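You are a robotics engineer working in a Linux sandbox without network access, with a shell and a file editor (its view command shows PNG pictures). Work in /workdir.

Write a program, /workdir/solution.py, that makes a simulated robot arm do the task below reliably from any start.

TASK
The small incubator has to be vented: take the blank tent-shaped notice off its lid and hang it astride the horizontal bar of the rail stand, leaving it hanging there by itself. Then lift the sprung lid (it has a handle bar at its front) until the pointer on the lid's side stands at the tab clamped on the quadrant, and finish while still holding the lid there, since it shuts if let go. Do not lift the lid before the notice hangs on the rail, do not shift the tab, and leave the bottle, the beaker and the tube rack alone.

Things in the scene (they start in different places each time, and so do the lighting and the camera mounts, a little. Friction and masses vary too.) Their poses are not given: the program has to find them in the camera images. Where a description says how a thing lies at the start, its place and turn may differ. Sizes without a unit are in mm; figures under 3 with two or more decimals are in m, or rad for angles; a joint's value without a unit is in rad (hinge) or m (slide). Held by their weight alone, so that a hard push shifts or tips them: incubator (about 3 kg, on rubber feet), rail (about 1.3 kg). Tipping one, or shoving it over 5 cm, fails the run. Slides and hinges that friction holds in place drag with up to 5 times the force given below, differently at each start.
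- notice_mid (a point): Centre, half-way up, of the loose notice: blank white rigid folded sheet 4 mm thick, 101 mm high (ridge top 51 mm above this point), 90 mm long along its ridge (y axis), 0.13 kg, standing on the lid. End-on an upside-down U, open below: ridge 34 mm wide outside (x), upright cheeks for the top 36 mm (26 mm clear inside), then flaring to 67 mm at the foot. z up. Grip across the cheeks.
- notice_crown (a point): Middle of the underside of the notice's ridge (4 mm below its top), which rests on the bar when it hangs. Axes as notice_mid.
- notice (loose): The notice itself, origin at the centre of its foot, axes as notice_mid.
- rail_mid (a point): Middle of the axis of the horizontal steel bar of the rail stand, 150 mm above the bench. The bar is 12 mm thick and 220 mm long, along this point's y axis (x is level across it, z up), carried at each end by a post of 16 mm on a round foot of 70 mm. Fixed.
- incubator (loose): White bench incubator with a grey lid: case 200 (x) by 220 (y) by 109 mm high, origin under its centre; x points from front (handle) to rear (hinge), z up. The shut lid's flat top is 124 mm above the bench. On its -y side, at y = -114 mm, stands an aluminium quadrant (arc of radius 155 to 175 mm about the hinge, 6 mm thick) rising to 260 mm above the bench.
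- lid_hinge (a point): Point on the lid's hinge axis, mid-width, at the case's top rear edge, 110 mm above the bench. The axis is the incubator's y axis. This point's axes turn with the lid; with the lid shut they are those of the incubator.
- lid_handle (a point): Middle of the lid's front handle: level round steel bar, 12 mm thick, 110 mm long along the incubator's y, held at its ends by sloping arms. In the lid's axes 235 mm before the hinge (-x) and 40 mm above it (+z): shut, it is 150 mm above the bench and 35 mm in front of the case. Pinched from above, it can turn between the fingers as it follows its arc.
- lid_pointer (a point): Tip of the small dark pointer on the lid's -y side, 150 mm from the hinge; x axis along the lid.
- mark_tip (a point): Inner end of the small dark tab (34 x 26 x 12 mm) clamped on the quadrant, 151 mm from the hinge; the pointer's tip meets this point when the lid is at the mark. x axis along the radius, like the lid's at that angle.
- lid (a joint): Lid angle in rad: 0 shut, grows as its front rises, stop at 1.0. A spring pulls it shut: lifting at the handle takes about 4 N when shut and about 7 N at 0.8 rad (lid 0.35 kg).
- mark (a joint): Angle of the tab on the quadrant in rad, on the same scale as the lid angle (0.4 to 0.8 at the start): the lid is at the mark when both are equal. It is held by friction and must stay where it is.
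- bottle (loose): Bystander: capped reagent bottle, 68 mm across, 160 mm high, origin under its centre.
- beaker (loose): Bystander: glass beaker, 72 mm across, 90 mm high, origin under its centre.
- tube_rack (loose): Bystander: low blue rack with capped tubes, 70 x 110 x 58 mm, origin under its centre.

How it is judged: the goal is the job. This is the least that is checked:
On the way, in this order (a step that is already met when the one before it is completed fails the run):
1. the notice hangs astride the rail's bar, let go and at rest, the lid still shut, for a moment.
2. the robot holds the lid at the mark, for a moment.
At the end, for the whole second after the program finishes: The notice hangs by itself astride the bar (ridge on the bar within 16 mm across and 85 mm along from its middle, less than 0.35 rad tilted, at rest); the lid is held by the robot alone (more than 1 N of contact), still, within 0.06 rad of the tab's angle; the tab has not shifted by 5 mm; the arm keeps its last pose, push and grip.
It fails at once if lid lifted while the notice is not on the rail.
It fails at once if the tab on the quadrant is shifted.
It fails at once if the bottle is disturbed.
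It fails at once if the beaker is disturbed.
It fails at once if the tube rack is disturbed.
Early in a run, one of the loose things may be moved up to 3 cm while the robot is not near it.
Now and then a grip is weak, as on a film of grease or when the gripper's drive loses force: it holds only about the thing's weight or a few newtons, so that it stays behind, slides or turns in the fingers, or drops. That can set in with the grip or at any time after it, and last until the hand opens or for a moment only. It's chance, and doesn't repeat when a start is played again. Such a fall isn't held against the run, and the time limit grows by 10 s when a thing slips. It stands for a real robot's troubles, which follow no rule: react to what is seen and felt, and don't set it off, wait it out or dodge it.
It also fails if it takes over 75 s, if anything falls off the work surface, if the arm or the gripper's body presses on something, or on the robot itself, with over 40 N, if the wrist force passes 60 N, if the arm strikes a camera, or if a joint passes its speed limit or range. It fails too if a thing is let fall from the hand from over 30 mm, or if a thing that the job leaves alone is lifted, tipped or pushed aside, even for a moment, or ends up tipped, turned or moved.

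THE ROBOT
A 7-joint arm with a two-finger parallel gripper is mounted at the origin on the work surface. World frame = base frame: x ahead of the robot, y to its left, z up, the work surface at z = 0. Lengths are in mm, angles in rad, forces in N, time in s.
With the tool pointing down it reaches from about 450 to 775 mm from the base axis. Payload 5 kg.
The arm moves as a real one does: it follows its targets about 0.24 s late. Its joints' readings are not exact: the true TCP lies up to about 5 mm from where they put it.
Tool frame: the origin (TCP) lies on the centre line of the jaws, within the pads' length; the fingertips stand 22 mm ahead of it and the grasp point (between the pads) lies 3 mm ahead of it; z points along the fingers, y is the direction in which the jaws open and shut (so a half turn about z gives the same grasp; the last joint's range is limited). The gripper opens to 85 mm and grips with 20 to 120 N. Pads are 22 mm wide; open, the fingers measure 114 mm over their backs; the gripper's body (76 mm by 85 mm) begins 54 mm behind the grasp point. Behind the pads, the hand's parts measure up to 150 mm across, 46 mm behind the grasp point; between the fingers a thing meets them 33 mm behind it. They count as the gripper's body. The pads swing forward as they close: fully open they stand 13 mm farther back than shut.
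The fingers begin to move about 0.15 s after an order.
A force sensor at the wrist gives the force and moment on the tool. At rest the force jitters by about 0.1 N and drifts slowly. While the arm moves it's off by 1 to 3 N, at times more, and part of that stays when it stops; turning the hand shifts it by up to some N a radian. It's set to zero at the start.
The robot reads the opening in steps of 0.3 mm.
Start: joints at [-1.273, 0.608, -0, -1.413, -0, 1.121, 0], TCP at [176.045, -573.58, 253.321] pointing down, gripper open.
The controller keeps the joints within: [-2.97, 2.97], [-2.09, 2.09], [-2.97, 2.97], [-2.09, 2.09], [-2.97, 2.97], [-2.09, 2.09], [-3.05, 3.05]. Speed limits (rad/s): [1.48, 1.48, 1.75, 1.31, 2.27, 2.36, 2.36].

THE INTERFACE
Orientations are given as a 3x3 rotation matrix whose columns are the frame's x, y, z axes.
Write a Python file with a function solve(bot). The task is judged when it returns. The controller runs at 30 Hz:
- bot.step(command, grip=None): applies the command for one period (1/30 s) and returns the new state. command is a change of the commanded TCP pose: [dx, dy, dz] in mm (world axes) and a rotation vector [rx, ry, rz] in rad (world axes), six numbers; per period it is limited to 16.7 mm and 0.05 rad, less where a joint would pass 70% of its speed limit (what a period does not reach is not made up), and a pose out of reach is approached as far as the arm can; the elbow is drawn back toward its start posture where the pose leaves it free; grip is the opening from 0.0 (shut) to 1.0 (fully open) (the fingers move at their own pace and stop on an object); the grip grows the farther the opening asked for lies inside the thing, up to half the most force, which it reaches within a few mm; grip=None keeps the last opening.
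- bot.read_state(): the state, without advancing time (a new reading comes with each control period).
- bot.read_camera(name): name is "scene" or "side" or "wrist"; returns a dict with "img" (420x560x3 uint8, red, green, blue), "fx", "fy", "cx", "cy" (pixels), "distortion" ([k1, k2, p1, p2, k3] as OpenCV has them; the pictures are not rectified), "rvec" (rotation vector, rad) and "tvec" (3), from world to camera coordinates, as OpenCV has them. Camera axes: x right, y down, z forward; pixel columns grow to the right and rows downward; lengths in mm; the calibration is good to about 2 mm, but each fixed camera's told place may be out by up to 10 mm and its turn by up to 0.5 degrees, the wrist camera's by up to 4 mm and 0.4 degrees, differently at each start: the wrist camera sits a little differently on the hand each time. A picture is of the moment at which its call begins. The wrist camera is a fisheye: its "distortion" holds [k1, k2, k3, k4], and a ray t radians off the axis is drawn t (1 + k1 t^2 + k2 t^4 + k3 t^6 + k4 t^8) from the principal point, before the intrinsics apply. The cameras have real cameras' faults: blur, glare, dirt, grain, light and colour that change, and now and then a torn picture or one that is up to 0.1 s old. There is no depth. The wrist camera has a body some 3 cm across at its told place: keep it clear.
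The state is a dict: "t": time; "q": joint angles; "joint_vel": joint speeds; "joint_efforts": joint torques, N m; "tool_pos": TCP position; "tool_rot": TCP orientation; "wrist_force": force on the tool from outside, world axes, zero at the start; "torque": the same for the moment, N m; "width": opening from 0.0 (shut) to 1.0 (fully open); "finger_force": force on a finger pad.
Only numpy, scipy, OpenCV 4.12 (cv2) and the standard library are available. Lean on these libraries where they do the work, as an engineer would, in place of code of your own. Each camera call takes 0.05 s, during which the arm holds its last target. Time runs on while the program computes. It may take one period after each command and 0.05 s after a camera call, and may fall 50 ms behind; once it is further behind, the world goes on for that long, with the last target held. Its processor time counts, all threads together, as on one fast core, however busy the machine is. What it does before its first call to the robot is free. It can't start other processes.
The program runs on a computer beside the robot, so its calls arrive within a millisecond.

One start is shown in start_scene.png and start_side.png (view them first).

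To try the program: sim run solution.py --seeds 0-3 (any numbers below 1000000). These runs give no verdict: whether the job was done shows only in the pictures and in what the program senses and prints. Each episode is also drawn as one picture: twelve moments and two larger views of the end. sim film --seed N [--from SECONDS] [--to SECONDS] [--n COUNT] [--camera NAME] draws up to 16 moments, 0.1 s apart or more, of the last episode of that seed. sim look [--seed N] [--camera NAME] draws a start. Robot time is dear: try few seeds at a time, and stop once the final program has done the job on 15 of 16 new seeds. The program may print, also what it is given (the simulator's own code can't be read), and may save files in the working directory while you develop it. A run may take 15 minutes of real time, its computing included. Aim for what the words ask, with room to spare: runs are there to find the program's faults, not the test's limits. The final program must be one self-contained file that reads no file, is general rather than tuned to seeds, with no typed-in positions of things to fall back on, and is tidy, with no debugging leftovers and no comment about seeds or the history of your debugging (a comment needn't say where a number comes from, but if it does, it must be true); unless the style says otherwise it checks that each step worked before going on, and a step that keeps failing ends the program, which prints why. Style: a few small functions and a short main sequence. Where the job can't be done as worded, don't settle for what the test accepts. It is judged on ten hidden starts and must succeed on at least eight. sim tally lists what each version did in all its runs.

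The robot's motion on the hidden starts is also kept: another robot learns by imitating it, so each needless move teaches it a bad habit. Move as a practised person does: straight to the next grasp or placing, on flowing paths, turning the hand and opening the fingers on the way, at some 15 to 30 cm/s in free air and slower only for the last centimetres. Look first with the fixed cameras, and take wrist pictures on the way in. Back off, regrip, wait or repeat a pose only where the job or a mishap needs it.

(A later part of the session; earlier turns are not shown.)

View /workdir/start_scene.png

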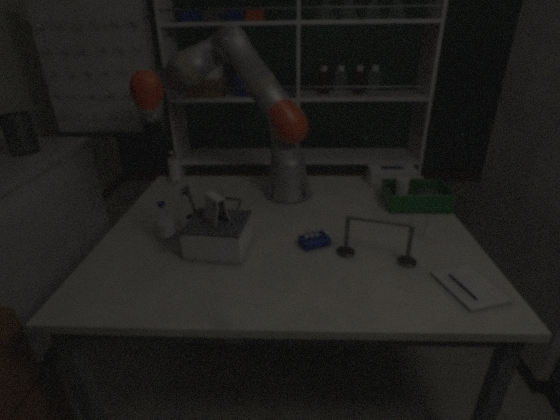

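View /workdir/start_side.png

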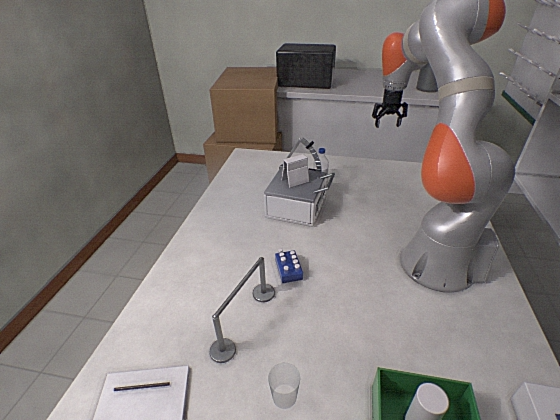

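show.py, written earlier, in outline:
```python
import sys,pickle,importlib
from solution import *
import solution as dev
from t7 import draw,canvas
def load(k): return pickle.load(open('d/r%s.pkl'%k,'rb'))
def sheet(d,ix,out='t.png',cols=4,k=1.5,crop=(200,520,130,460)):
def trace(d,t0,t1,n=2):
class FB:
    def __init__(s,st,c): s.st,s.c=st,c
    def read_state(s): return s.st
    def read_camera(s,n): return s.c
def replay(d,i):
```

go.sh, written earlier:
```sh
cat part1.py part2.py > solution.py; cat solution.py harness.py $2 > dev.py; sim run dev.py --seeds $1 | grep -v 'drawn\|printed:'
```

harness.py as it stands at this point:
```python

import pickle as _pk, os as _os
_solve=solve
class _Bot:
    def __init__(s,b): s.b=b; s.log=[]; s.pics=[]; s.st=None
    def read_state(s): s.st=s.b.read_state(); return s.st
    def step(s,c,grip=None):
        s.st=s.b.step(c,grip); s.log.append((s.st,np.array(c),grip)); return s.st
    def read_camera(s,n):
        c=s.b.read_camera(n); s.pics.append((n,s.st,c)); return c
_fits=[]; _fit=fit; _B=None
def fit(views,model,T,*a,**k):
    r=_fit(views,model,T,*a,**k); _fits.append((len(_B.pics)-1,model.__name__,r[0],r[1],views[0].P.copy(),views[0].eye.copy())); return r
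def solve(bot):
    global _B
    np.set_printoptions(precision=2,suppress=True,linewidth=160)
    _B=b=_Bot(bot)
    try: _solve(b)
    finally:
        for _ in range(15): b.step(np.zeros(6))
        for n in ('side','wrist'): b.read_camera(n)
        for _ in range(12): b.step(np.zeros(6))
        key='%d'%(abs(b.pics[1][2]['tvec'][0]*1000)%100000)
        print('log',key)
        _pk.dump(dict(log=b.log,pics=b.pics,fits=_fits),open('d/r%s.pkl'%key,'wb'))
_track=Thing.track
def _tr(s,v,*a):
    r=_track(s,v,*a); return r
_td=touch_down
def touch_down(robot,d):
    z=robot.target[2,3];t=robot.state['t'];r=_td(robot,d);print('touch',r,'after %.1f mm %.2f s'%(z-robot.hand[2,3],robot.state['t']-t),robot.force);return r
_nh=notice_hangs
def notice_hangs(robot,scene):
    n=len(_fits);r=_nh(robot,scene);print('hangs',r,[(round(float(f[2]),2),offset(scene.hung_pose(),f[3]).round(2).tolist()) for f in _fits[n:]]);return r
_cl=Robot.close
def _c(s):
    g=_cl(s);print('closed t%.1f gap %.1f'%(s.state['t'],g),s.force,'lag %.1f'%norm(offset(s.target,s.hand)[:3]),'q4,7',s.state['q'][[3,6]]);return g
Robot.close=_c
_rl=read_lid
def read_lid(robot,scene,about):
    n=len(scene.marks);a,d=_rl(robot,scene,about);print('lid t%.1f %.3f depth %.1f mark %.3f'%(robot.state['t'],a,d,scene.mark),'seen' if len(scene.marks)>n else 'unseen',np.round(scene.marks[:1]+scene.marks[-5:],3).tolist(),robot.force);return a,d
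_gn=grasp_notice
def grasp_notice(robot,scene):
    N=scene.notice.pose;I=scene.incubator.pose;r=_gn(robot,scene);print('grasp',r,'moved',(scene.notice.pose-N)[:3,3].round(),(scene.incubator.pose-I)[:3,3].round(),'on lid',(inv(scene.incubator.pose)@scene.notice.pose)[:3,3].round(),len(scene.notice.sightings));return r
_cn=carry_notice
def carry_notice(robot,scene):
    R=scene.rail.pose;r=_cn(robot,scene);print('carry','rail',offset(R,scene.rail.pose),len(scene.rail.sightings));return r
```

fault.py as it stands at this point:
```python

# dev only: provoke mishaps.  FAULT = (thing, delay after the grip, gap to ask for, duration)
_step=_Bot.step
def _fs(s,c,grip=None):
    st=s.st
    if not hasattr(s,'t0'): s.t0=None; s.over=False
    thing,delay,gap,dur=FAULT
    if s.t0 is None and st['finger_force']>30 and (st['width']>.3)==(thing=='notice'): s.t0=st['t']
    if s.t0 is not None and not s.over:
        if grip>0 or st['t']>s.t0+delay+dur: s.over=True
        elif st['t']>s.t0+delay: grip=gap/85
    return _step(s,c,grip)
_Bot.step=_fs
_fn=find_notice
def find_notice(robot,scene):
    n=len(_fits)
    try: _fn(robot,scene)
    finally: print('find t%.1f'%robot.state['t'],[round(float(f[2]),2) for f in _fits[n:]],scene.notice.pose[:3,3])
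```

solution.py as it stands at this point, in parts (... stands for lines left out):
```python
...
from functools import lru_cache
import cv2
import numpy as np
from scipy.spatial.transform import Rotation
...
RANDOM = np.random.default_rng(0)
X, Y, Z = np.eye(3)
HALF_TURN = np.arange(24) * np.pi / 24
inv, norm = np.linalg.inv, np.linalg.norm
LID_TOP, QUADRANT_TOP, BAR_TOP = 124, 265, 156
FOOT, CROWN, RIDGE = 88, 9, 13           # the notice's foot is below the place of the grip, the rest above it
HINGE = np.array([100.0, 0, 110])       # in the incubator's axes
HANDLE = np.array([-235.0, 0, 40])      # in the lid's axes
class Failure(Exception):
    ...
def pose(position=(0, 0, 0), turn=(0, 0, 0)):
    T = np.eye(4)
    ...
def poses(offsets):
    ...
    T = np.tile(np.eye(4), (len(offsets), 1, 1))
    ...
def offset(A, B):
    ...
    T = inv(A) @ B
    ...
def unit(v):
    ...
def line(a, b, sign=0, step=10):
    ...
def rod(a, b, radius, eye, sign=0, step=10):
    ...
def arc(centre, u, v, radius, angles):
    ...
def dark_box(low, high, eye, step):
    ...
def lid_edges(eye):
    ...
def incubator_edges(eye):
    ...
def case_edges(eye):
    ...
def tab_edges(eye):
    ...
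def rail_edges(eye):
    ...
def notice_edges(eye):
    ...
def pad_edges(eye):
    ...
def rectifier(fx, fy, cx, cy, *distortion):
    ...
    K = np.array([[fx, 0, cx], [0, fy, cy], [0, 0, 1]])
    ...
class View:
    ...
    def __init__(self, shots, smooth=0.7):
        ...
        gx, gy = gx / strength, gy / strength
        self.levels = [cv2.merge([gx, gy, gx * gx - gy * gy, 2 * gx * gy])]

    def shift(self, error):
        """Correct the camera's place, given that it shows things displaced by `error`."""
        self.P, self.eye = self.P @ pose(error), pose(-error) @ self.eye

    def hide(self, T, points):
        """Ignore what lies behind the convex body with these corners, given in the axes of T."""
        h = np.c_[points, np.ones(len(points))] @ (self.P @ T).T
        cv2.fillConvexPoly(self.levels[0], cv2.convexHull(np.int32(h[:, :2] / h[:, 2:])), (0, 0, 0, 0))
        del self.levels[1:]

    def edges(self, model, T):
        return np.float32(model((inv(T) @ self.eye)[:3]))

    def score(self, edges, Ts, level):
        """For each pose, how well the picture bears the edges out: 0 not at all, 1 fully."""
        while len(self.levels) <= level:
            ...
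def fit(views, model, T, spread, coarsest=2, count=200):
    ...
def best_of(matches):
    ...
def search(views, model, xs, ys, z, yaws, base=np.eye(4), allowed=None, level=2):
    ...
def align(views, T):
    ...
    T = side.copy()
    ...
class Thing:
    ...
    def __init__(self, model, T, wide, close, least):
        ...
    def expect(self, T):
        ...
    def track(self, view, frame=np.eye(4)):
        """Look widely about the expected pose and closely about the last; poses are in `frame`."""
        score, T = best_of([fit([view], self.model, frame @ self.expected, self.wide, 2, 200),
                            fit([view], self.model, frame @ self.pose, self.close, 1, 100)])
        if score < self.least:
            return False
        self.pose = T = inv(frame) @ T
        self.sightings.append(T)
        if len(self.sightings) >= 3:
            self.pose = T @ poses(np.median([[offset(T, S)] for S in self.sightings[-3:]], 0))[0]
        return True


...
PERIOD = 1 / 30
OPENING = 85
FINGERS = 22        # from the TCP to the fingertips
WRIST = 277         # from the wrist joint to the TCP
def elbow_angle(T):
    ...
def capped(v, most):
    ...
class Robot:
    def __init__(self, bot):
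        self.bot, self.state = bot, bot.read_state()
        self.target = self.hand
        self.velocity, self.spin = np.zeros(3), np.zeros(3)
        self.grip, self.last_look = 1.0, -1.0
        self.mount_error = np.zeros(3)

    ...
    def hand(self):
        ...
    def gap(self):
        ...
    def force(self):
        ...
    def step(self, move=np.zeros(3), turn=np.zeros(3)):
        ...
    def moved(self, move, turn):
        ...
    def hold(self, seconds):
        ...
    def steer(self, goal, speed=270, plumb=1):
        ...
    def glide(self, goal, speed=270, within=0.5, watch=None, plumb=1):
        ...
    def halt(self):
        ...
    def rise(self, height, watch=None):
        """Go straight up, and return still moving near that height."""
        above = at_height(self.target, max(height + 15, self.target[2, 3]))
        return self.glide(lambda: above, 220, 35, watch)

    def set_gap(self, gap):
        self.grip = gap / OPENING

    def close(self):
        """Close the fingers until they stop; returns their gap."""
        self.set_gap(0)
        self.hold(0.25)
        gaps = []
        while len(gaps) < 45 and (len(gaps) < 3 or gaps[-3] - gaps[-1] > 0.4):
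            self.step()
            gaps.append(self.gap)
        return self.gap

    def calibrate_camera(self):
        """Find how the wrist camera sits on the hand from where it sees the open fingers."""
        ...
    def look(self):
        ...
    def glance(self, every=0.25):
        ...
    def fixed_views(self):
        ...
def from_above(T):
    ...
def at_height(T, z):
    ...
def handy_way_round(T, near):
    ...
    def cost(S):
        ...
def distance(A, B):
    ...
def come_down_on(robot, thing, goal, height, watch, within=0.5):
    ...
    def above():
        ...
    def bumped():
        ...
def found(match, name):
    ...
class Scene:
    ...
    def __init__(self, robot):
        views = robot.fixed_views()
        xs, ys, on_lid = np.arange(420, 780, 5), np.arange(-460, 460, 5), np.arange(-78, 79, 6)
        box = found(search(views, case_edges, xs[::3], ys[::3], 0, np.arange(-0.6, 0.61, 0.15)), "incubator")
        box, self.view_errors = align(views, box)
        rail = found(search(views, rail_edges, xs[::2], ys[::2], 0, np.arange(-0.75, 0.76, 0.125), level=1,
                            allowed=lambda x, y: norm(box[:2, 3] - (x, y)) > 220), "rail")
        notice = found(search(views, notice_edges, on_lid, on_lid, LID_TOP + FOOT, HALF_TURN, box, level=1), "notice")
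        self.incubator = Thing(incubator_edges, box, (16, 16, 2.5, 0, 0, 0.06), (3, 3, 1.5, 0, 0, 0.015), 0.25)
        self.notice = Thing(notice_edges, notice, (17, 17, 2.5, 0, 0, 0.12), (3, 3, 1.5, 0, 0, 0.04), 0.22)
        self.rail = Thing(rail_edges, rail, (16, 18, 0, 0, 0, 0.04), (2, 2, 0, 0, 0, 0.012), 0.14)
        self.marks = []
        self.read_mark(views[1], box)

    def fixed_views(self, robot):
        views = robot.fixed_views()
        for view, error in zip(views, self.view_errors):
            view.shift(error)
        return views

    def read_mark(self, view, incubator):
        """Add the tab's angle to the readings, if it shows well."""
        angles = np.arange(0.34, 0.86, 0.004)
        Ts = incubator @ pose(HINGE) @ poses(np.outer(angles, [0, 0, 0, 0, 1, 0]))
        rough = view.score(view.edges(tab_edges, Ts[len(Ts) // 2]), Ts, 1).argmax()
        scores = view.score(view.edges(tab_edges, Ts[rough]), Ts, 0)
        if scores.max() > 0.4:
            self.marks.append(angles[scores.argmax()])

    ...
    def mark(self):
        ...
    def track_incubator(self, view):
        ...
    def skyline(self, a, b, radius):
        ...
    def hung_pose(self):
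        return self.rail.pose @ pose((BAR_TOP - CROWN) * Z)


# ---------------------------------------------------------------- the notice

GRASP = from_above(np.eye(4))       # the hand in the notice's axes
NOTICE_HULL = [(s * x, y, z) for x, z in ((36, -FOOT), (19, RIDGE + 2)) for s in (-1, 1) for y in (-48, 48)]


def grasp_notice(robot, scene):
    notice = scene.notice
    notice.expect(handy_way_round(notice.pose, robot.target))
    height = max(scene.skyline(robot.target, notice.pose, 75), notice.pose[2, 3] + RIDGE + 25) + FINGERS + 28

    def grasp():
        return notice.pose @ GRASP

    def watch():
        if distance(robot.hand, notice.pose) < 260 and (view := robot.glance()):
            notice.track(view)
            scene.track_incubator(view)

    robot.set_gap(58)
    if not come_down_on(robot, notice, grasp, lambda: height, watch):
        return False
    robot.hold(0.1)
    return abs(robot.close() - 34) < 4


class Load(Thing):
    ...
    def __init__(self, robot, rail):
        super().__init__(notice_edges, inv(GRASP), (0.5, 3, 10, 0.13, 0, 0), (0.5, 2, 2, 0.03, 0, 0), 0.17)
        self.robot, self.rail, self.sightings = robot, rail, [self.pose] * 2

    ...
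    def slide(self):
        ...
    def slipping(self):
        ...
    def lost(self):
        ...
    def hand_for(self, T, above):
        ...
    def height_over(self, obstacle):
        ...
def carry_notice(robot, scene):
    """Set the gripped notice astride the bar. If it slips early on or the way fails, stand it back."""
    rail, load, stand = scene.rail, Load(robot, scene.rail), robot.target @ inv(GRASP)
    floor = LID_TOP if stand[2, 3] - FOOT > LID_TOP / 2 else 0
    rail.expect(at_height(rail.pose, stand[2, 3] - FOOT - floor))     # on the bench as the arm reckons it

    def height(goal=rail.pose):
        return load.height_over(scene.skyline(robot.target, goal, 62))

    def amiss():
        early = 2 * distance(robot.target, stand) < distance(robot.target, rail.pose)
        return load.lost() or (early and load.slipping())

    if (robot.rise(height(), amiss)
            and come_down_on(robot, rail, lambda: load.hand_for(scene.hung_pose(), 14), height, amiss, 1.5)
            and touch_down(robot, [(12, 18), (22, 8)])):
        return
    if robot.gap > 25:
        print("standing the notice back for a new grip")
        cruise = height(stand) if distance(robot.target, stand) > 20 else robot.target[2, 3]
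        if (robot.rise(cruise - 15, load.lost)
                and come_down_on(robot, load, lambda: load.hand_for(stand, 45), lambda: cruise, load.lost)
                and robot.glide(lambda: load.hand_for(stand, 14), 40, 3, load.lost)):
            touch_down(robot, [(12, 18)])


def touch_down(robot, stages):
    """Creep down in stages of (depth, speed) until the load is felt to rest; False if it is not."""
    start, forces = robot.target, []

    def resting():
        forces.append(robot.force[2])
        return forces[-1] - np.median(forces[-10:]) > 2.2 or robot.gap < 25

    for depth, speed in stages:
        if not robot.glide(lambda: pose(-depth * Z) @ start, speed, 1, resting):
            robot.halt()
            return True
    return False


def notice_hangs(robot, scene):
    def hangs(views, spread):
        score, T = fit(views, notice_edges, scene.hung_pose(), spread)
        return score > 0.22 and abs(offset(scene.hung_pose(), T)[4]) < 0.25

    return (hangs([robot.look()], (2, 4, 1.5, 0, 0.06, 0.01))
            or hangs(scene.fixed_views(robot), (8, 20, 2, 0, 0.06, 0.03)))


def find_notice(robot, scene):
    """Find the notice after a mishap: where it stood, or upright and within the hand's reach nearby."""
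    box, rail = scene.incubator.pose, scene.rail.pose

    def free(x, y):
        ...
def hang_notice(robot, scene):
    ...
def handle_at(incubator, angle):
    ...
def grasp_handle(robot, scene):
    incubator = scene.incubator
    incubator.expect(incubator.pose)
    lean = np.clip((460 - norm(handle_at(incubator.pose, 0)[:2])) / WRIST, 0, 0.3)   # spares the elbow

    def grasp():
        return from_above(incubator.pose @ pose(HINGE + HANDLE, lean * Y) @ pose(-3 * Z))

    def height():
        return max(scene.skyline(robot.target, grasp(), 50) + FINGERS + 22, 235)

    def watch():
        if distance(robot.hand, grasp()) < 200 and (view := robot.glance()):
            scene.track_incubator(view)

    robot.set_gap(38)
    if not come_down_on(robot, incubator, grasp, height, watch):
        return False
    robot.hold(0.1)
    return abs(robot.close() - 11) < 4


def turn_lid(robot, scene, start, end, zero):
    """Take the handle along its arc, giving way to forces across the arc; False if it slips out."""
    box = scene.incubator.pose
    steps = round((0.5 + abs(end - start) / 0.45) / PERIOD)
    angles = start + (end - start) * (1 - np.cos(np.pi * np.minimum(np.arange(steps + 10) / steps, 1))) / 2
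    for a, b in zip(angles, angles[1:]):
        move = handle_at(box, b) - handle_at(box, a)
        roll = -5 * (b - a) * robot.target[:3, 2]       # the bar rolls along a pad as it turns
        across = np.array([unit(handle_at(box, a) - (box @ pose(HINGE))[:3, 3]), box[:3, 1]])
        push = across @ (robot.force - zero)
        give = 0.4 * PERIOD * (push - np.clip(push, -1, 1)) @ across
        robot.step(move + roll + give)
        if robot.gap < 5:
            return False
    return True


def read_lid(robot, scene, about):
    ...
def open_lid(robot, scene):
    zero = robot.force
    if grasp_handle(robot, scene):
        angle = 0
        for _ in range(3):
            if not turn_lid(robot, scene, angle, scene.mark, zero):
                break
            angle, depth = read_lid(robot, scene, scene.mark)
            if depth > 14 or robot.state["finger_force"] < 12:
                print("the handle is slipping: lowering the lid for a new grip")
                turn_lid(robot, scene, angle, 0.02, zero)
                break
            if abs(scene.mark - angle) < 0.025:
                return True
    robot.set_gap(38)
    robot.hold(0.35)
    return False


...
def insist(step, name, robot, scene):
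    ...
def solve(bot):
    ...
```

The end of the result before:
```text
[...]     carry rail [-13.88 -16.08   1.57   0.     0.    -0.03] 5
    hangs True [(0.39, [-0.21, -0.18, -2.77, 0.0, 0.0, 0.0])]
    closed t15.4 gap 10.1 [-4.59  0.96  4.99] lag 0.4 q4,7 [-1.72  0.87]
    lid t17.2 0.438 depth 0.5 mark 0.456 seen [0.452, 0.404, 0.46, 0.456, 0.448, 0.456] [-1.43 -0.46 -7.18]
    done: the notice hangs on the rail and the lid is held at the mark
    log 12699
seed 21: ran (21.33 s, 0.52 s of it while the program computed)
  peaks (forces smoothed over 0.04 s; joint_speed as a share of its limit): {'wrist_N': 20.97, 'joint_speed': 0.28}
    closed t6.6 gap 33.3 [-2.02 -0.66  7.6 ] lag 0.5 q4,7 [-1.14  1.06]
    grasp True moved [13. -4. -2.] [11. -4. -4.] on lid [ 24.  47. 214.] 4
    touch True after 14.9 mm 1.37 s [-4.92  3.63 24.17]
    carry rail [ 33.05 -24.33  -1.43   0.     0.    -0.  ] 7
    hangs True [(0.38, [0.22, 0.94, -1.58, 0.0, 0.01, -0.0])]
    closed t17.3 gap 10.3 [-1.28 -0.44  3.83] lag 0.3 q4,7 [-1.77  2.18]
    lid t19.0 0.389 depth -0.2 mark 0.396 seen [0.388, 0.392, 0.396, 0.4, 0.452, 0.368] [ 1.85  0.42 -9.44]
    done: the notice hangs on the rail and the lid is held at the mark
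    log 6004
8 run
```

```bash
cd /workdir; python3 -c "
from show import *
d=load(32104);fits(d,'notice_edges',4.7,14.4,1);trace(d,4.7,8,4);sheet(d,list(range(12,24)),'t.png')
import glob
for fn in sorted(glob.glob('d/r*.pkl')):
    d=load(fn[3:-4]);F=[f for f in d['fits'] if f[1]=='rail_edges' and f[0]>5 and f[2]>.2]
    if not F: continue
    R=F[-1][3];V=[View([p[2] for p in d['pics'][1:4]],1),View([p[2] for p in d['pics'][4:6]])]
    R0=max([f for f in d['fits'] if f[1]=='rail_edges' and f[0]==5],key=lambda f:f[2]);s0,R0=R0[2:4]
    r=[fit([v],rail_edges,R0,(14,14,0,0,0,.03)) for v in V]
    seen=[x[1] for x in r];rays=[unit(S[:3,3]+90*Z-v.eye[:3]) for S,v in zip(seen,V)];ac=[(np.eye(3)-np.outer(q,q))[:,:2] for q in rays]
    pl=np.linalg.lstsq(np.vstack(ac),np.concatenate([a@S[:2,3] for a,S in zip(ac,seen)]))[0]
    print(fn,R[:2,3].round(),'now',round(float(s0),2),(R0-R)[:2,3].round(),[(round(float(s),2),(S-R)[:2,3].round().tolist()) for s,S in r],'tri',(pl-R[:2,3]).round())
"
```

View /workdir/t.png

```text
12 t4.77 0.31 [ 0.05  1.25 -3.29 -0.01 -0.    0.  ] hand [ 613. -200.  214.] 62
13 t5.02 0.32 [ 0.02  1.23 -2.99 -0.01  0.   -0.  ] hand [ 613. -200.  216.] 60
14 t5.27 0.32 [-0.06  0.9  -2.22 -0.01 -0.    0.  ] hand [ 613. -200.  240.] 60
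15 t5.52 0.30 [ 0.12  0.96 -2.44 -0.01 -0.   -0.  ] hand [ 614. -191.  272.] 60
16 t5.77 0.33 [-0.05  0.99 -2.92 -0.01  0.   -0.  ] hand [ 615. -156.  286.] 60
17 t6.02 0.27 [-0.12  0.73 -2.18 -0.01 -0.   -0.  ] hand [ 613. -106.  287.] 60
18 t6.27 0.30 [-0.34  1.89 -4.86 -0.01  0.   -0.  ] hand [607. -53. 286.] 60
19 t6.52 0.32 [-0.08  0.63 -1.59 -0.01  0.    0.  ] hand [595.  -0. 284.] 60
20 t6.77 0.27 [-0.05  0.85 -1.68 -0.   -0.   -0.  ] hand [579.  51. 282.] 60
21 t7.02 0.20 [-0.01 -0.37 -1.76  0.01 -0.   -0.  ] hand [557. 100. 279.] 60
22 t7.27 0.22 [ 0.09  0.44 -2.28 -0.    0.    0.  ] hand [535. 140. 277.] 60
23 t7.52 0.24 [ 0.03 -0.56 -1.32  0.03 -0.    0.  ] hand [521. 162. 276.] 60
24 t7.77 0.27 [ 0.02 -0.16 -1.53  0.02  0.    0.  ] hand [517. 168. 276.] 60
25 t8.02 0.28 [-0.02 -0.3  -1.38  0.02  0.   -0.  ] hand [516. 169. 276.] 60
26 t8.27 0.28 [-0.02 -0.45 -1.02  0.02 -0.   -0.  ] hand [516. 169. 276.] 60
27 t8.52 0.28 [-0.02 -0.42 -0.98  0.02  0.    0.  ] hand [516. 169. 276.] 60
28 t8.77 0.28 [-0.02 -0.32 -1.02  0.03  0.    0.  ] hand [516. 169. 276.] 60
29 t9.02 0.28 [-0.05 -0.39 -1.15  0.02  0.    0.  ] hand [516. 169. 276.] 60
30 t9.27 0.28 [-0.04 -0.39 -1.12  0.03  0.   -0.  ] hand [516. 169. 276.] 60
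31 t9.52 0.25 [-0.17 -0.55 -1.07  0.02  0.    0.  ] hand [522. 160. 276.] 60
32 t9.77 0.23 [ 0.05  0.03 -1.67  0.02  0.    0.  ] hand [543. 127. 276.] 60
33 t10.02 0.26 [-0.1   0.41 -2.26 -0.03  0.    0.  ] hand [566.  81. 276.] 60
34 t10.27 0.31 [-0.09  1.02 -1.88 -0.   -0.   -0.  ] hand [586.  31. 276.] 60
35 t10.52 0.29 [-0.26  1.4  -3.49 -0.01 -0.   -0.  ] hand [600. -21. 276.] 60
36 t10.77 0.29 [-0.1   0.86 -2.35 -0.01  0.    0.  ] hand [610. -74. 276.] 60
37 t11.02 0.34 [-0.14  1.21 -3.69 -0.02 -0.    0.  ] hand [ 615. -127.  276.] 60
38 t11.50 0.32 [ 0.01  0.76 -2.36 -0.02  0.    0.  ] hand [ 614. -193.  268.] 60
39 t11.75 0.32 [-0.03  0.51 -2.71 -0.02  0.    0.  ] hand [ 613. -199.  259.] 60
40 t12.00 0.34 [-0.01  0.59 -2.44 -0.01  0.    0.  ] hand [ 613. -200.  251.] 60
41 t12.25 0.33 [-0.02  0.99 -2.67 -0.01  0.   -0.  ] hand [ 613. -200.  243.] 60
42 t14.30 0.62 [  0.61   0.44 -71.46   0.    -0.    -0.  ] hand [ 613. -200.  282.] 0
4.70 [ 613.  -200.1  214.1] [0. 0. 0.] [-1.  -2.3  7.5] 33.0 62
4.88 [ 613.1 -200.2  214.1] [ 0.   0.  66.7] [-2.4 -1.1 10.8] 33.0 62
5.02 [ 612.9 -200.1  215.9] [  0.   0. 200.] [ 0.1 -1.9 -3.4] 33.0 60
5.20 [ 613.  -200.2  230.8] [  2.1  30.1 184.9] [ 0.5 -2.  -3.3] 33.0 60
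5.38 [ 613.4 -198.2  256.3] [  8.6 138.3 107.9] [ 0.2 -0.8 -0.7] 33.0 60
5.52 [ 613.8 -191.1  271.6] [  6.9 238.2  19.6] [ 0.1 -2.  -1.6] 33.0 60
5.70 [ 614.9 -168.   284.5] [-11.2 269.6 -10.2] [ 1.  -4.7 -1.6] 33.0 60
5.88 [ 614.9 -132.4  287.5] [-27.3 268.4 -10.4] [-1.5 -0.  -3.1] 33.0 60
6.02 [ 613.4 -105.9  287.5] [-43.7 266.2 -10.5] [ 0.1 -0.3 -1.5] 33.0 60
6.20 [609.  -66.8 286.3] [-60.2 263.  -10.6] [ 0.3 -1.1 -3.5] 33.0 60
6.38 [601.8 -26.9 284.8] [-76.7 258.7 -10.8] [-1.8  0.2 -3. ] 33.0 60
6.52 [595.2  -0.1 283.7] [-93.3 253.1 -11. ] [-0.5 -1.4 -1.4] 33.0 60
6.70 [583.7  37.7 282.2] [-110.   246.3  -11.2] [-0.8  0.5  0.2] 33.0 60
6.88 [568.9  75.6 280.5] [-125.2  235.   -11.2] [ 0.7  0.5 -4.7] 33.0 60
7.02 [557.4 100.4 279.4] [-102.7  166.2   -8.3] [-1.9 -0.8 -3.5] 33.0 60
7.20 [540.7 131.1 277.9] [-70.3 102.3  -5.4] [-0.4  1.2 -1. ] 33.0 60
7.38 [527.1 152.9 276.8] [-22.2  29.8  -1.6] [ 0.3  1.1 -3.5] 33.0 60
7.52 [521.  161.8 276.4] [-1.4  1.9 -0.1] [-0.1  0.5 -1.2] 33.0 60
7.70 [517.2 167.  276. ] [-0.2  0.1 -0. ] [-0.2  0.3 -1.8] 33.0 60
7.88 [516.2 168.3 276. ] [-0.  0. -0.] [ 0.3  0.1 -1.5] 33.0 60
d/r12509.pkl [579. 334.] now 0.48 [-24.  -1.] [(0.49, [-8.0, 2.0]), (0.62, [-30.0, 9.0])] tri [-25.   7.]
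d/r12699.pkl [641. 245.] now 0.49 [ 7. 20.] [(0.56, [9.0, 20.0]), (0.47, [7.0, 17.0])] tri [ 7. 19.]
d/r17917.pkl [ 546. -299.] now 0.58 [-4. 33.] [(0.67, [5.0, 30.0]), (0.56, [-8.0, 41.0])] tri [-4. 31.]
d/r18051.pkl [ 674. -180.] now 0.4 [-24.  12.] [(0.54, [-33.0, 9.0]), (0.33, [-22.0, 21.0])] tri [-23.  13.]
d/r23405.pkl [592. 260.] now 0.52 [-25.   7.] [(0.67, [-19.0, 0.0]), (0.56, [-26.0, 18.0])] tri [-24.   7.]
d/r23429.pkl [ 456. -299.] now 0.57 [ 1. 18.] [(0.61, [12.0, 20.0]), (0.63, [-1.0, 9.0])] tri [ 1. 16.]
d/r23621.pkl [ 606. -155.] now 0.38 [-21.   9.] [(0.49, [-10.0, 7.0]), (0.4, [-24.0, 6.0])] tri [-21.   5.]
d/r24796.pkl [666. 138.] now 0.56 [ 5. 32.] [(0.62, [11.0, 34.0]), (0.56, [3.0, 31.0])] tri [ 5. 33.]
d/r26847.pkl [648. 160.] now 0.48 [ 6. 21.] [(0.69, [23.0, 28.0]), (0.47, [16.0, 7.0])] tri [16. 21.]
d/r28410.pkl [ 606. -112.] now 0.52 [-12.  17.] [(0.68, [-29.0, 18.0]), (0.45, [-10.0, 30.0])] tri [-13.  23.]
d/r30072.pkl [727. 131.] now 0.47 [-23.  15.] [(0.72, [-23.0, 15.0]), (0.44, [-21.0, 18.0])] tri [-21.  16.]
d/r31267.pkl [531. 308.] now 0.53 [-17.  -3.] [(0.72, [-36.0, -6.0]), (0.51, [-9.0, -10.0])] tri [-15. -10.]
d/r32104.pkl [515. 188.] now 0.44 [  1. -20.] [(0.47, [27.0, -19.0]), (0.51, [-7.0, -11.0])] tri [  0. -16.]
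d/r35521.pkl [628. 271.] now 0.6 [ 9. 21.] [(0.66, [-0.0, 20.0]), (0.57, [12.0, 18.0])] tri [ 9. 18.]
d/r48254.pkl [548. -47.] now 0.26 [ 18. -35.] [(0.35, [8.0, -36.0]), (0.27, [19.0, -35.0])] tri [ 17. -35.]
d/r48318.pkl [ 583. -193.] now 0.63 [-3.  7.] [(0.73, [-3.0, 6.0]), (0.61, [-3.0, 12.0])] tri [-2.  7.]
d/r48982.pkl [653. 255.] now 0.55 [ 26. -27.] [(0.72, [21.0, -24.0]), (0.68, [25.0, -16.0])] tri [ 25. -21.]
d/r49337.pkl [ 638. -321.] now 0.36 [-14.   5.] [(0.49, [13.0, 6.0]), (0.43, [-16.0, -21.0])] tri [-13.  -5.]
d/r57635.pkl [567. 311.] now 0.4 [ 24. -14.] [(0.66, [38.0, -10.0]), (0.43, [14.0, -3.0])] tri [20. -6.]
d/r6004.pkl [ 508. -309.] now 0.59 [-24.  33.] [(0.68, [-18.0, 28.0]), (0.64, [-26.0, 45.0])] tri [-23.  31.]
d/r9353.pkl [ 605. -151.] now 0.41 [-26.   1.] [(0.39, [-1.0, -4.0]), (0.49, [-30.0, 6.0])] tri [-22.  -4.]
```

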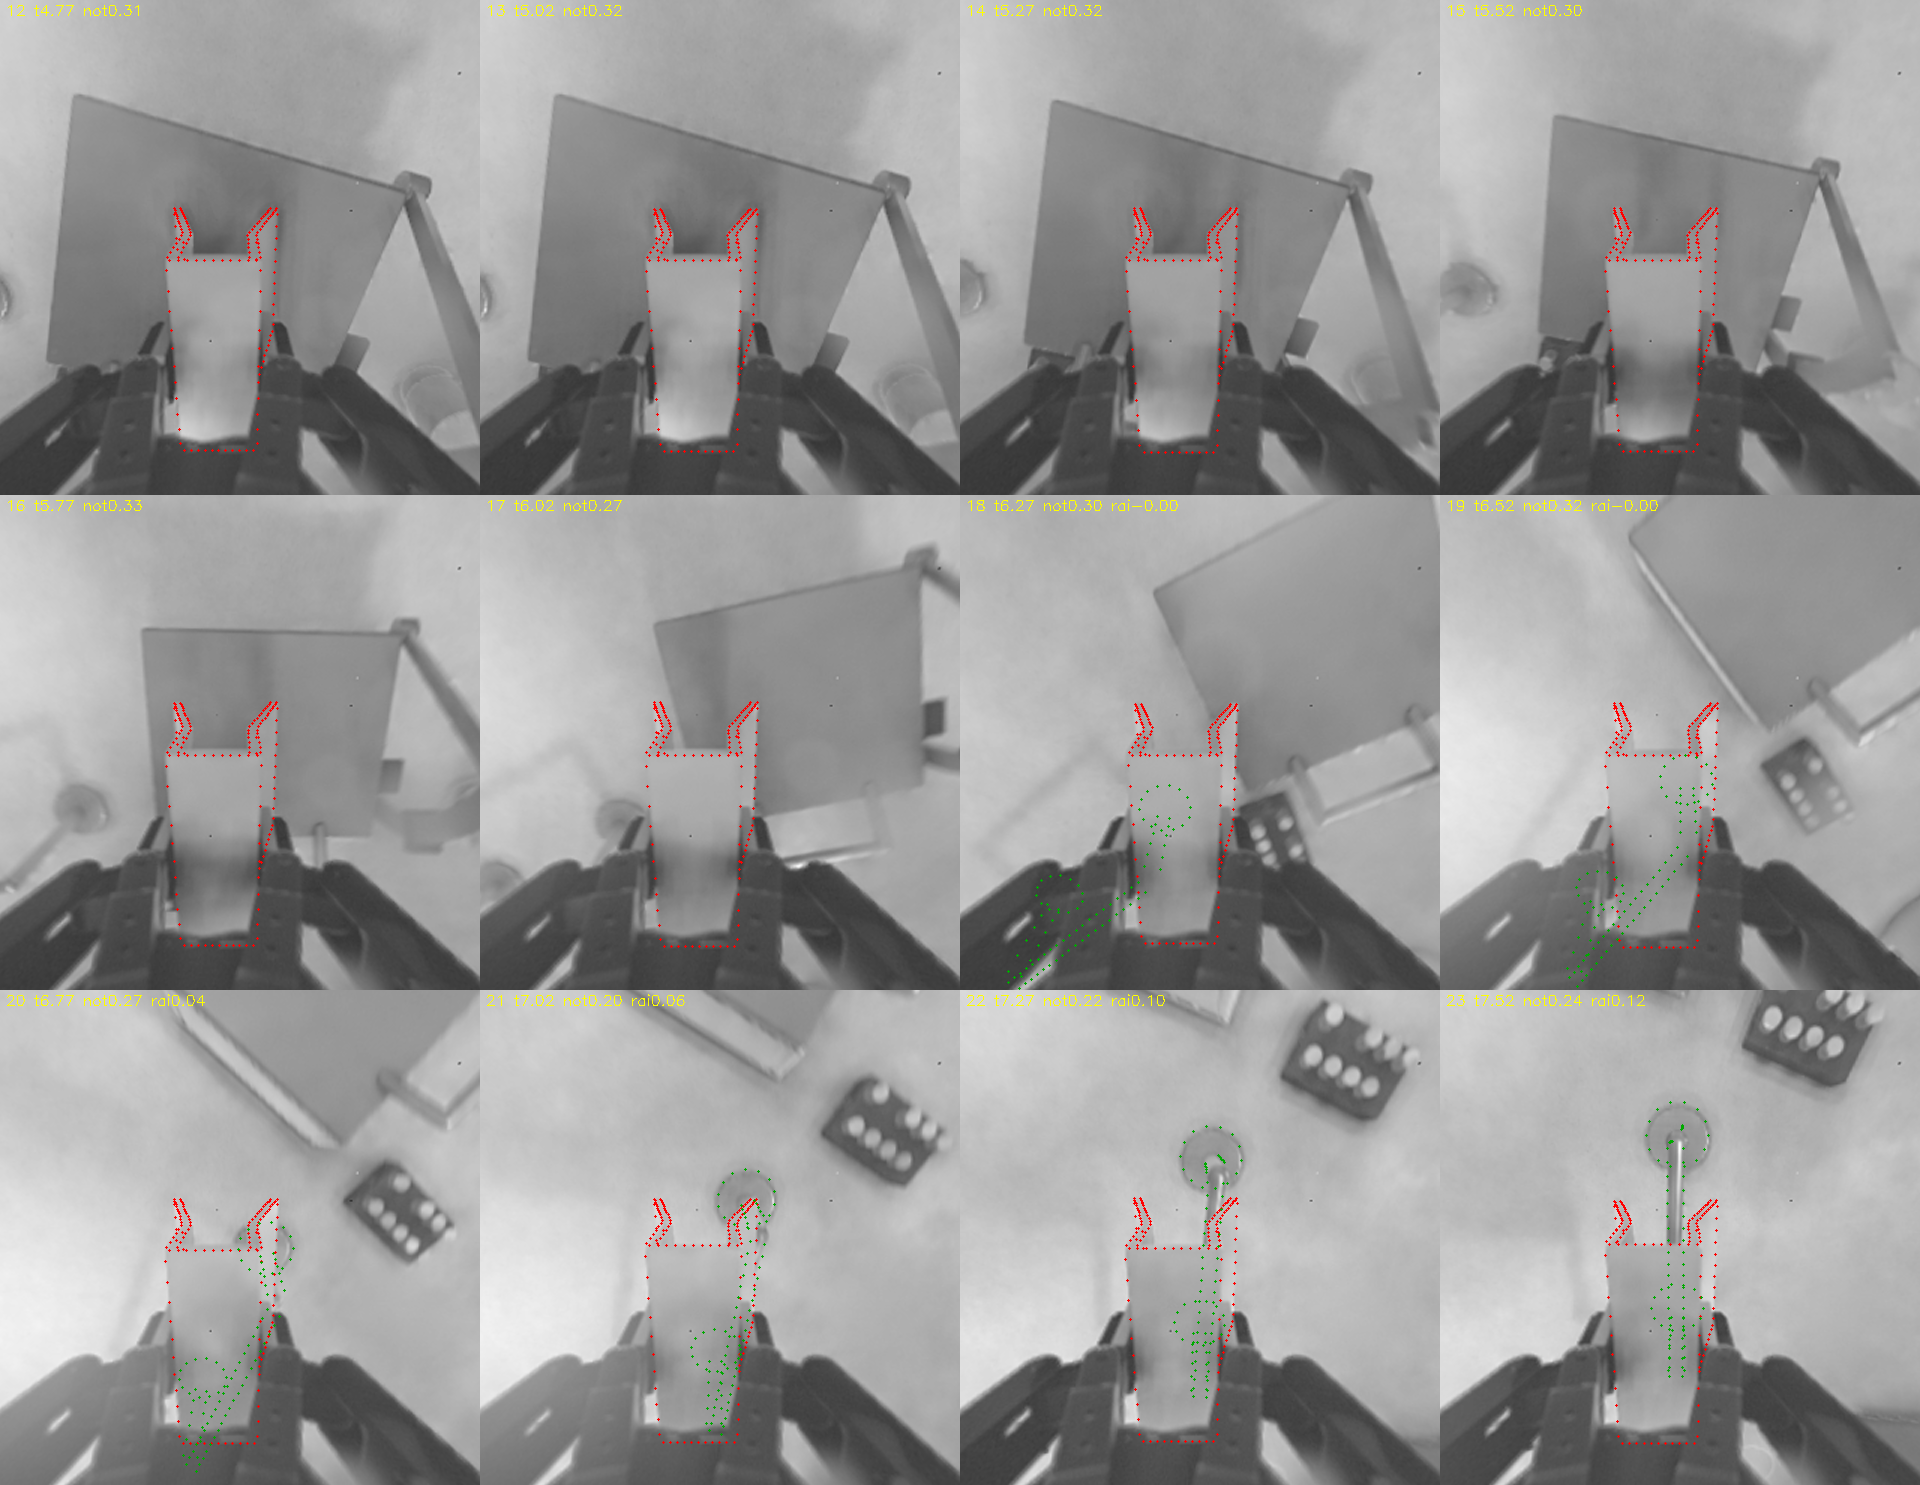

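```bash
cd /workdir; python3 - <<'E'
s=open('part1.py').read()
a=s.index("    def hide(self");b=s.index("    def edges(self")
s=s[:a]+'''    def pixels(self, T, points):
        h = np.c_[points, np.ones(len(points))] @ (self.P @ T).T
        return np.int32(h[:, :2] / np.maximum(h[:, 2:], 1))

    def hide(self, T, corners):
        """Ignore what lies behind the convex body with these corners, given in the axes of T."""
        cv2.fillConvexPoly(self.levels[0], cv2.convexHull(self.pixels(T, corners)), (0, 0, 0, 0))
        del self.levels[1:]

    def share(self, model, T):
        """The part of a model that is in the picture and not hidden."""
        spots = np.float32(self.pixels(T, self.edges(model, T)[:, :3]))
        return cv2.remap(self.levels[0], spots[None], None, cv2.INTER_NEAREST).any(2).mean()

'''+s[b:]
open('part1.py','w').write(s)
s=open('part2.py').read()
s=s.replace("if score < self.least:","if score < self.least * max(view.share(self.model, T), 0.3):")
s=s.replace("0.015), 0.25)","0.015), 0.26)").replace("0.04), 0.22)","0.04), 0.3)").replace("0.012), 0.14)","0.012), 0.24)").replace("0.03, 0, 0), 0.17)","0.03, 0, 0), 0.22)")
s=s.replace('''    def close(self):
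        """Close the fingers until they stop; returns their gap."""
        self.set_gap(0)
        self.hold(0.25)
        gaps = []
        while len(gaps) < 45 and (len(gaps) < 3 or gaps[-3] - gaps[-1] > 0.4):
''','''    def close(self, meanwhile=None):
        """Close the fingers until they stop; returns their gap."""
        self.hold(0.1)
        self.set_gap(0)
        self.step()
        self.unloaded, start, gaps = self.force, self.state["t"], []
        if meanwhile:
            meanwhile()
        while self.state["t"] < start + 0.3 or len(gaps) < 3 or gaps[-3] - gaps[-1] > 0.4:
''').replace("        self.mount_error = np.zeros(3)\n","        self.mount_error, self.unloaded = np.zeros(3), np.zeros(3)\n")
s=s.replace('''    robot.hold(0.1)
    return abs(robot.close() - 34) < 4''','''    return abs(robot.close(meanwhile=lambda: scene.refresh_rail(robot)) - 34) < 4''').replace('''    robot.hold(0.1)
    return abs(robot.close() - 11)''','''    return abs(robot.close() - 11)''')
s=s.replace('''    def read_mark(self''','''    def refresh_rail(self, robot):
        """See whether the rail has been moved: the notice in the hand hides most of it from the wrist."""
        score, T = fit(self.fixed_views(robot), rail_edges, self.rail.pose, self.rail.wide)
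        if score > 0.2:
            self.rail.expect(T)

    def read_mark(self''')
s=s.replace("    zero = robot.force\n","").replace(", zero)",")").replace("robot.force - zero","robot.force - robot.unloaded").replace("roll = -5 *","roll = -7 *")
s=s.replace("touch_down(robot, [(12, 18), (22, 8)])","touch_down(robot)").replace("touch_down(robot, [(12, 18)])","touch_down(robot)").replace('''def touch_down(robot, stages):
    """Creep down in stages of (depth, speed) until the load is felt to rest; False if it is not."""''','''def touch_down(robot):
    """Creep down from HOVER above its place until the load is felt to rest; False if it is not."""''').replace("for depth, speed in stages:","for depth, speed in ((HOVER - 2, 18), (HOVER + 8, 8)):").replace("hung_pose(), 14)","hung_pose(), HOVER)").replace("hand_for(stand, 14)","hand_for(stand, HOVER)").replace("NOTICE_HULL = ","HOVER = 14                          # the arm is stiff: from this far above, the notice is set down slowly\nNOTICE_HULL = ")
open('part2.py','w').write(s)
s=open('harness.py').read().replace("def touch_down(robot,d)","def touch_down(robot)").replace("_td(robot,d)","_td(robot)").replace("def _c(s):","def _c(s,meanwhile=None):").replace("_cl(s)","_cl(s,meanwhile)")
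open('harness.py','w').write(s)
E
cat part1.py part2.py > solution.py; cat > b3.py <<'E'
from show import *
import glob
np.set_printoptions(precision=2,suppress=True,linewidth=190)
rng=np.random.default_rng(0)
for fn in sorted(glob.glob('d/r*.pkl')):
    d=load(fn[3:-4]);F=[f for f in d['fits'] if f[1]=='rail_edges' and f[0]>5]
    G=[f for f in F if f[2]>.14]
    if not G: continue
    R=G[-1][3];out=[]
    for i in sorted({f[0] for f in F})[-8:]:
        r,v=replay(d,i);v.hide(r.hand@inv(GRASP),NOTICE_HULL)
        E=R@pose(rng.uniform(-14,14,3)*[1,1,0],rng.normal()*.02*Z)
        s,T=fit([v],rail_edges,E,(16,18,0,0,0,.04),2,200);q=s/max(v.share(rail_edges,T),.3);o=offset(R,T)
        out.append(f"{q:.2f}"+(f"[{o[0]:.0f},{o[1]:.0f}]" if abs(o[0])>3 or abs(o[1])>12 else ''))
    V=[View([p[2] for p in d['pics'][1:4]],1),View([p[2] for p in d['pics'][4:6]])]
    R0=max([f for f in d['fits'] if f[1]=='rail_edges' and f[0]==5],key=lambda f:f[2])[3]
    print(fn,*out,'| absent fixed %.2f'%fit(V,notice_edges,R0@pose(147*Z),(8,20,2,0,.06,.03))[0])
for i,k in((0,35),(1,46)):
    d=pickle.load(open('d/f%d.pkl'%i,'rb'));s,c=d['pics'][k];r=Robot(FB(s,c));v=r.look();R=fit([v],rail_edges,d['R'],(16,18,0,0,0,.04))[1]
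    print('absent wrist',fit([v],notice_edges,R@pose(147*Z),(2,4,1.5,0,.06,.01))[0])
E
OMP_NUM_THREADS=1 python3 b3.py
```

```text
d/r12509.pkl 0.35 0.49 0.52 0.46 0.44 0.42 0.54 0.52 | absent fixed 0.18
d/r12699.pkl -0.00[-10,6] 0.14 0.34 0.46 0.48 0.57 0.54 0.51 | absent fixed 0.10
d/r17917.pkl 0.65 0.63 0.66 0.65 0.49[-3,-2] 0.65 0.59 0.56 | absent fixed 0.17
d/r18051.pkl 0.49 0.46 0.50 0.55 0.51 0.53 0.52 0.50 | absent fixed 0.10
d/r23405.pkl 0.24 0.48 0.54 0.57 0.59 0.53 0.54 0.48 | absent fixed 0.13
d/r23429.pkl 0.66 0.63 0.61 0.67 0.65 0.63 0.56 | absent fixed 0.23
d/r23621.pkl 0.42[-4,-7] 0.44[-4,-5] 0.41[-4,-7] 0.47[-4,-5] 0.43[-5,-6] 0.40[-4,-4] 0.49[-5,-4] 0.43 | absent fixed 0.04
d/r24796.pkl 0.43 0.37 0.37 0.58 0.66 0.63 0.57 0.47 | absent fixed 0.11
d/r26847.pkl 0.01[17,6] 0.22 0.40 0.50 0.55 0.52 0.58 0.47 | absent fixed 0.09
d/r28410.pkl 0.62 0.58 0.57 0.65 0.72 0.65 0.64 0.61 | absent fixed 0.24
d/r30072.pkl 0.48 0.55 0.59 0.36 0.46 0.48 | absent fixed 0.12
d/r31267.pkl 0.17 0.14[3,-2] 0.26 0.48 0.51 0.59 0.58 0.48 | absent fixed 0.16
d/r32104.pkl 0.25 0.31 0.33 0.39 0.38 0.51 0.54 0.44 | absent fixed 0.12
d/r35521.pkl 0.25 0.40[-5,3] 0.51 0.50 0.45 0.49 0.51 0.52 | absent fixed 0.08
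d/r48254.pkl 0.53 0.52 0.61 0.58 0.58 0.56 0.55 0.49 | absent fixed 0.07
d/r48318.pkl 0.62 0.59 0.65 0.68 0.63 0.65 0.61 0.55 | absent fixed 0.13
d/r48982.pkl 0.11 0.30[3,4] 0.39[-3,5] 0.57 0.50 0.53 0.52 | absent fixed 0.12
d/r49337.pkl 0.55 0.54 0.66 0.62 0.58 0.51 0.46 | absent fixed 0.10
d/r49413.pkl -0.00[10,-7] -0.00[4,11] 0.20 0.38 0.53 0.54 0.48 0.48 | absent fixed 0.14
d/r57635.pkl 0.12 0.37 0.48 0.57 0.62 0.45 0.51 0.49 | absent fixed 0.08
d/r6004.pkl 0.68 0.62 0.65 0.69 0.66 0.58 0.58 | absent fixed 0.10
d/r9353.pkl 0.60 0.60 0.66 0.65 0.63 0.61 | absent fixed 0.06
absent wrist 0.02475867
absent wrist 0.021005789
```

```bash
cd /workdir; python3 - <<'E'
s=open('part2.py').read()
a=s.index("def notice_hangs");b=s.index("def find_notice")
s=s[:a]+'''def notice_hangs(robot, scene):
    for _ in range(3):
        score, T = fit([robot.look()], notice_edges, scene.hung_pose(), (2, 8, 1.5, 0, 0.07, 0.01))
        if score > 0.18 and abs(offset(scene.hung_pose(), T)[4]) < 0.2:
            return True
    return False


'''+s[b:]
open('part2.py','w').write(s)
E
(cat fault.py; echo "FAULT=('notice',0.15,45,.3)") > f1.py; sh go.sh 12 f1.py
(cat fault.py; echo "FAULT=('notice',0.45,33.7,9)") > f1.py; sh go.sh 14 f1.py
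(cat fault.py; cat <<'E'
FAULT=('handle',0.7,40,.5)
_nh2=notice_hangs
def notice_hangs(robot,scene):
    r=_nh2(robot,scene);robot.hold(.1)
    print('tilt',[round(float(offset(scene.hung_pose(),fit([robot.look()],notice_edges,scene.hung_pose(),(3,4,2,0,.2,.01),1)[1])[4]),3) for _ in range(16) if not robot.step()]);return r
E
) > f1.py; sh go.sh 18 f1.py
(cat fault.py; echo "FAULT=('notice',2.1,38,.3)") > f1.py; sh go.sh 19 f1.py
```

```text
seed 12: ran (23.95 s, 0.62 s of it while the program computed)
  peaks (forces smoothed over 0.04 s; joint_speed as a share of its limit): {'wrist_N': 13.8, 'joint_speed': 0.45}
    closed t4.6 gap 33.0 [-1.94  0.47  8.36] lag 0.6 q4,7 [-1.33 -0.23]
    grasp True moved [-9. -4.  0.] [-6. -8. -2.] on lid [ 12.  35. 214.] 6
    standing the notice back for a new grip
    carry rail [ 0.    0.    0.52  0.    0.   -0.  ] 0
    find t6.4 [0.67] [ 561.01 -293.34  211.61]
    hanging the notice did not work at 6.4 s
    closed t8.4 gap 33.0 [-1.75  0.16  8.9 ] lag 0.6 q4,7 [-1.33 -0.26]
    grasp True moved [-0. -0.  0.] [-0. -0. -1.] on lid [ 12.  36. 215.] 4
    touch True after 15.3 mm 1.40 s [-4.04 -1.82 15.94]
    carry rail [-13.5    2.81  -0.39   0.     0.     0.  ] 6
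    hangs True [(0.31, [0.02, -0.19, -1.48, -0.0, 0.0, -0.0])]
    closed t19.1 gap 10.1 [-4.56  1.44  5.1 ] lag 0.4 q4,7 [-1.79  1.06]
    lid t21.6 0.734 depth 2.6 mark 0.744 unseen [0.736, 0.744, 0.744, 0.744, 0.744, 0.744] [-7.45  1.62 -6.21]
    done: the notice hangs on the rail and the lid is held at the mark
    log 57635
1 run
seed 14: ran (24.77 s, 0.47 s of it while the program computed)
  peaks (forces smoothed over 0.04 s; joint_speed as a share of its limit): {'wrist_N': 12.11, 'joint_speed': 0.5}
    closed t4.9 gap 33.0 [-1.66  0.59  8.67] lag 0.6 q4,7 [-1.52  1.26]
    grasp True moved [-7. -7. -1.] [-4. -8. -3.] on lid [ -5.  33. 214.] 4
    standing the notice back for a new grip
    touch True after 15.7 mm 1.43 s [-3.19  0.59 11.11]
    carry rail [ 0.   0.  -0.5  0.   0.   0. ] 0
    find t10.0 [0.65] [ 565.73 -127.45  211.07]
    hanging the notice did not work at 10.0 s
    closed t11.9 gap 33.0 [-1.83  0.76  8.25] lag 0.6 q4,7 [-1.52  1.23]
    grasp True moved [ 0. -0.  1.] [0. 0. 1.] on lid [ -4.  34. 214.] 4
    touch True after 15.8 mm 1.47 s [-2.62 -0.45 13.24]
    carry rail [ 0.15 -9.62  0.92  0.    0.   -0.  ] 6
    hangs True [(0.32, [0.62, 0.16, -1.18, 0.0, 0.0, -0.01])]
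    closed t20.4 gap 10.1 [-4.03 -0.32  4.75] lag 0.4 q4,7 [-1.88  0.97]
    lid t22.4 0.546 depth 1.9 mark 0.556 seen [0.568, 0.556, 0.568, 0.548, 0.564, 0.556] [-3.92 -2.09 -6.28]
    done: the notice hangs on the rail and the lid is held at the mark
    log 30072
1 run
seed 18: ran (22.52 s, 0.51 s of it while the program computed)
  peaks (forces smoothed over 0.04 s; joint_speed as a share of its limit): {'wrist_N': 22.32, 'joint_speed': 0.53}
    closed t4.8 gap 33.0 [-2.06 -0.78  9.14] lag 0.6 q4,7 [-1.28 -0.3 ]
    grasp True moved [ -4. -15.   1.] [ -4. -15.  -2.] on lid [ 12.  -8. 215.] 6
    touch True after 14.4 mm 1.30 s [-4.47 -1.96 25.48]
    carry rail [-5.34 -8.3   1.27  0.    0.   -0.  ] 4
    hangs True [(0.41, [0.48, 0.73, -1.09, -0.0, -0.0, -0.0])]
    tilt [-0.002, -0.003, -0.003, -0.003, -0.002, -0.001, -0.002, -0.003, -0.002, -0.002, -0.0, -0.003, -0.0, -0.003, -0.002, -0.003]
    closed t14.8 gap 10.1 [0.28 0.48 3.08] lag 0.3 q4,7 [-1.83  1.39]
    holding the lid at the mark did not work at 16.7 s
    closed t18.5 gap 10.1 [-1.26  0.7   4.35] lag 0.3 q4,7 [-1.83  1.44]
    lid t20.2 0.399 depth -0.7 mark 0.400 seen [0.392, 0.4, 0.396, 0.4, 0.4, 0.404] [ 0.58  0.35 -7.37]
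    done: the notice hangs on the rail and the lid is held at the mark
    log 32104
1 run
seed 19: ran (25.47 s, 1.27 s of it while the program computed)
  peaks (forces smoothed over 0.04 s; joint_speed as a share of its limit): {'wrist_N': 18.37, 'joint_speed': 0.3}
    closed t4.2 gap 33.0 [-2.1   1.4   9.99] lag 0.6 q4,7 [-1.51  0.76]
    grasp True moved [-8. -7. -1.] [-8. -8. -3.] on lid [  5.  -1. 213.] 5
    carry rail [ 0.    0.   -0.72  0.    0.   -0.  ] 0
    find t7.8 [-0.0, 0.08, 0.09, 0.05, 0.09, 0.34, 0.33, 0.27, 0.26] [604.05   2.81  85.38]
    hanging the notice did not work at 7.8 s
    closed t11.2 gap 33.0 [-2.6  -0.22 15.22] lag 0.7 q4,7 [-1.49  1.5 ]
    grasp True moved [-1. -1.  3.] [0. 0. 0.] on lid [ 46. 334.  91.] 6
    touch True after 14.8 mm 1.33 s [-3.99 -2.24 18.41]
    carry rail [-0.78 -9.41  1.66  0.    0.   -0.01] 5
    hangs True [(0.37, [0.25, 1.27, -0.53, 0.0, 0.01, -0.0])]
    closed t21.1 gap 10.1 [-1.04 -0.07  3.77] lag 0.3 q4,7 [-1.95  1.06]
    lid t23.1 0.569 depth 1.3 mark 0.580 seen [0.572, 0.56, 0.556, 0.58, 0.58, 0.58] [-3.68  0.91 -7.13]
    done: the notice hangs on the rail and the lid is held at the mark
    log 31267
1 run
```

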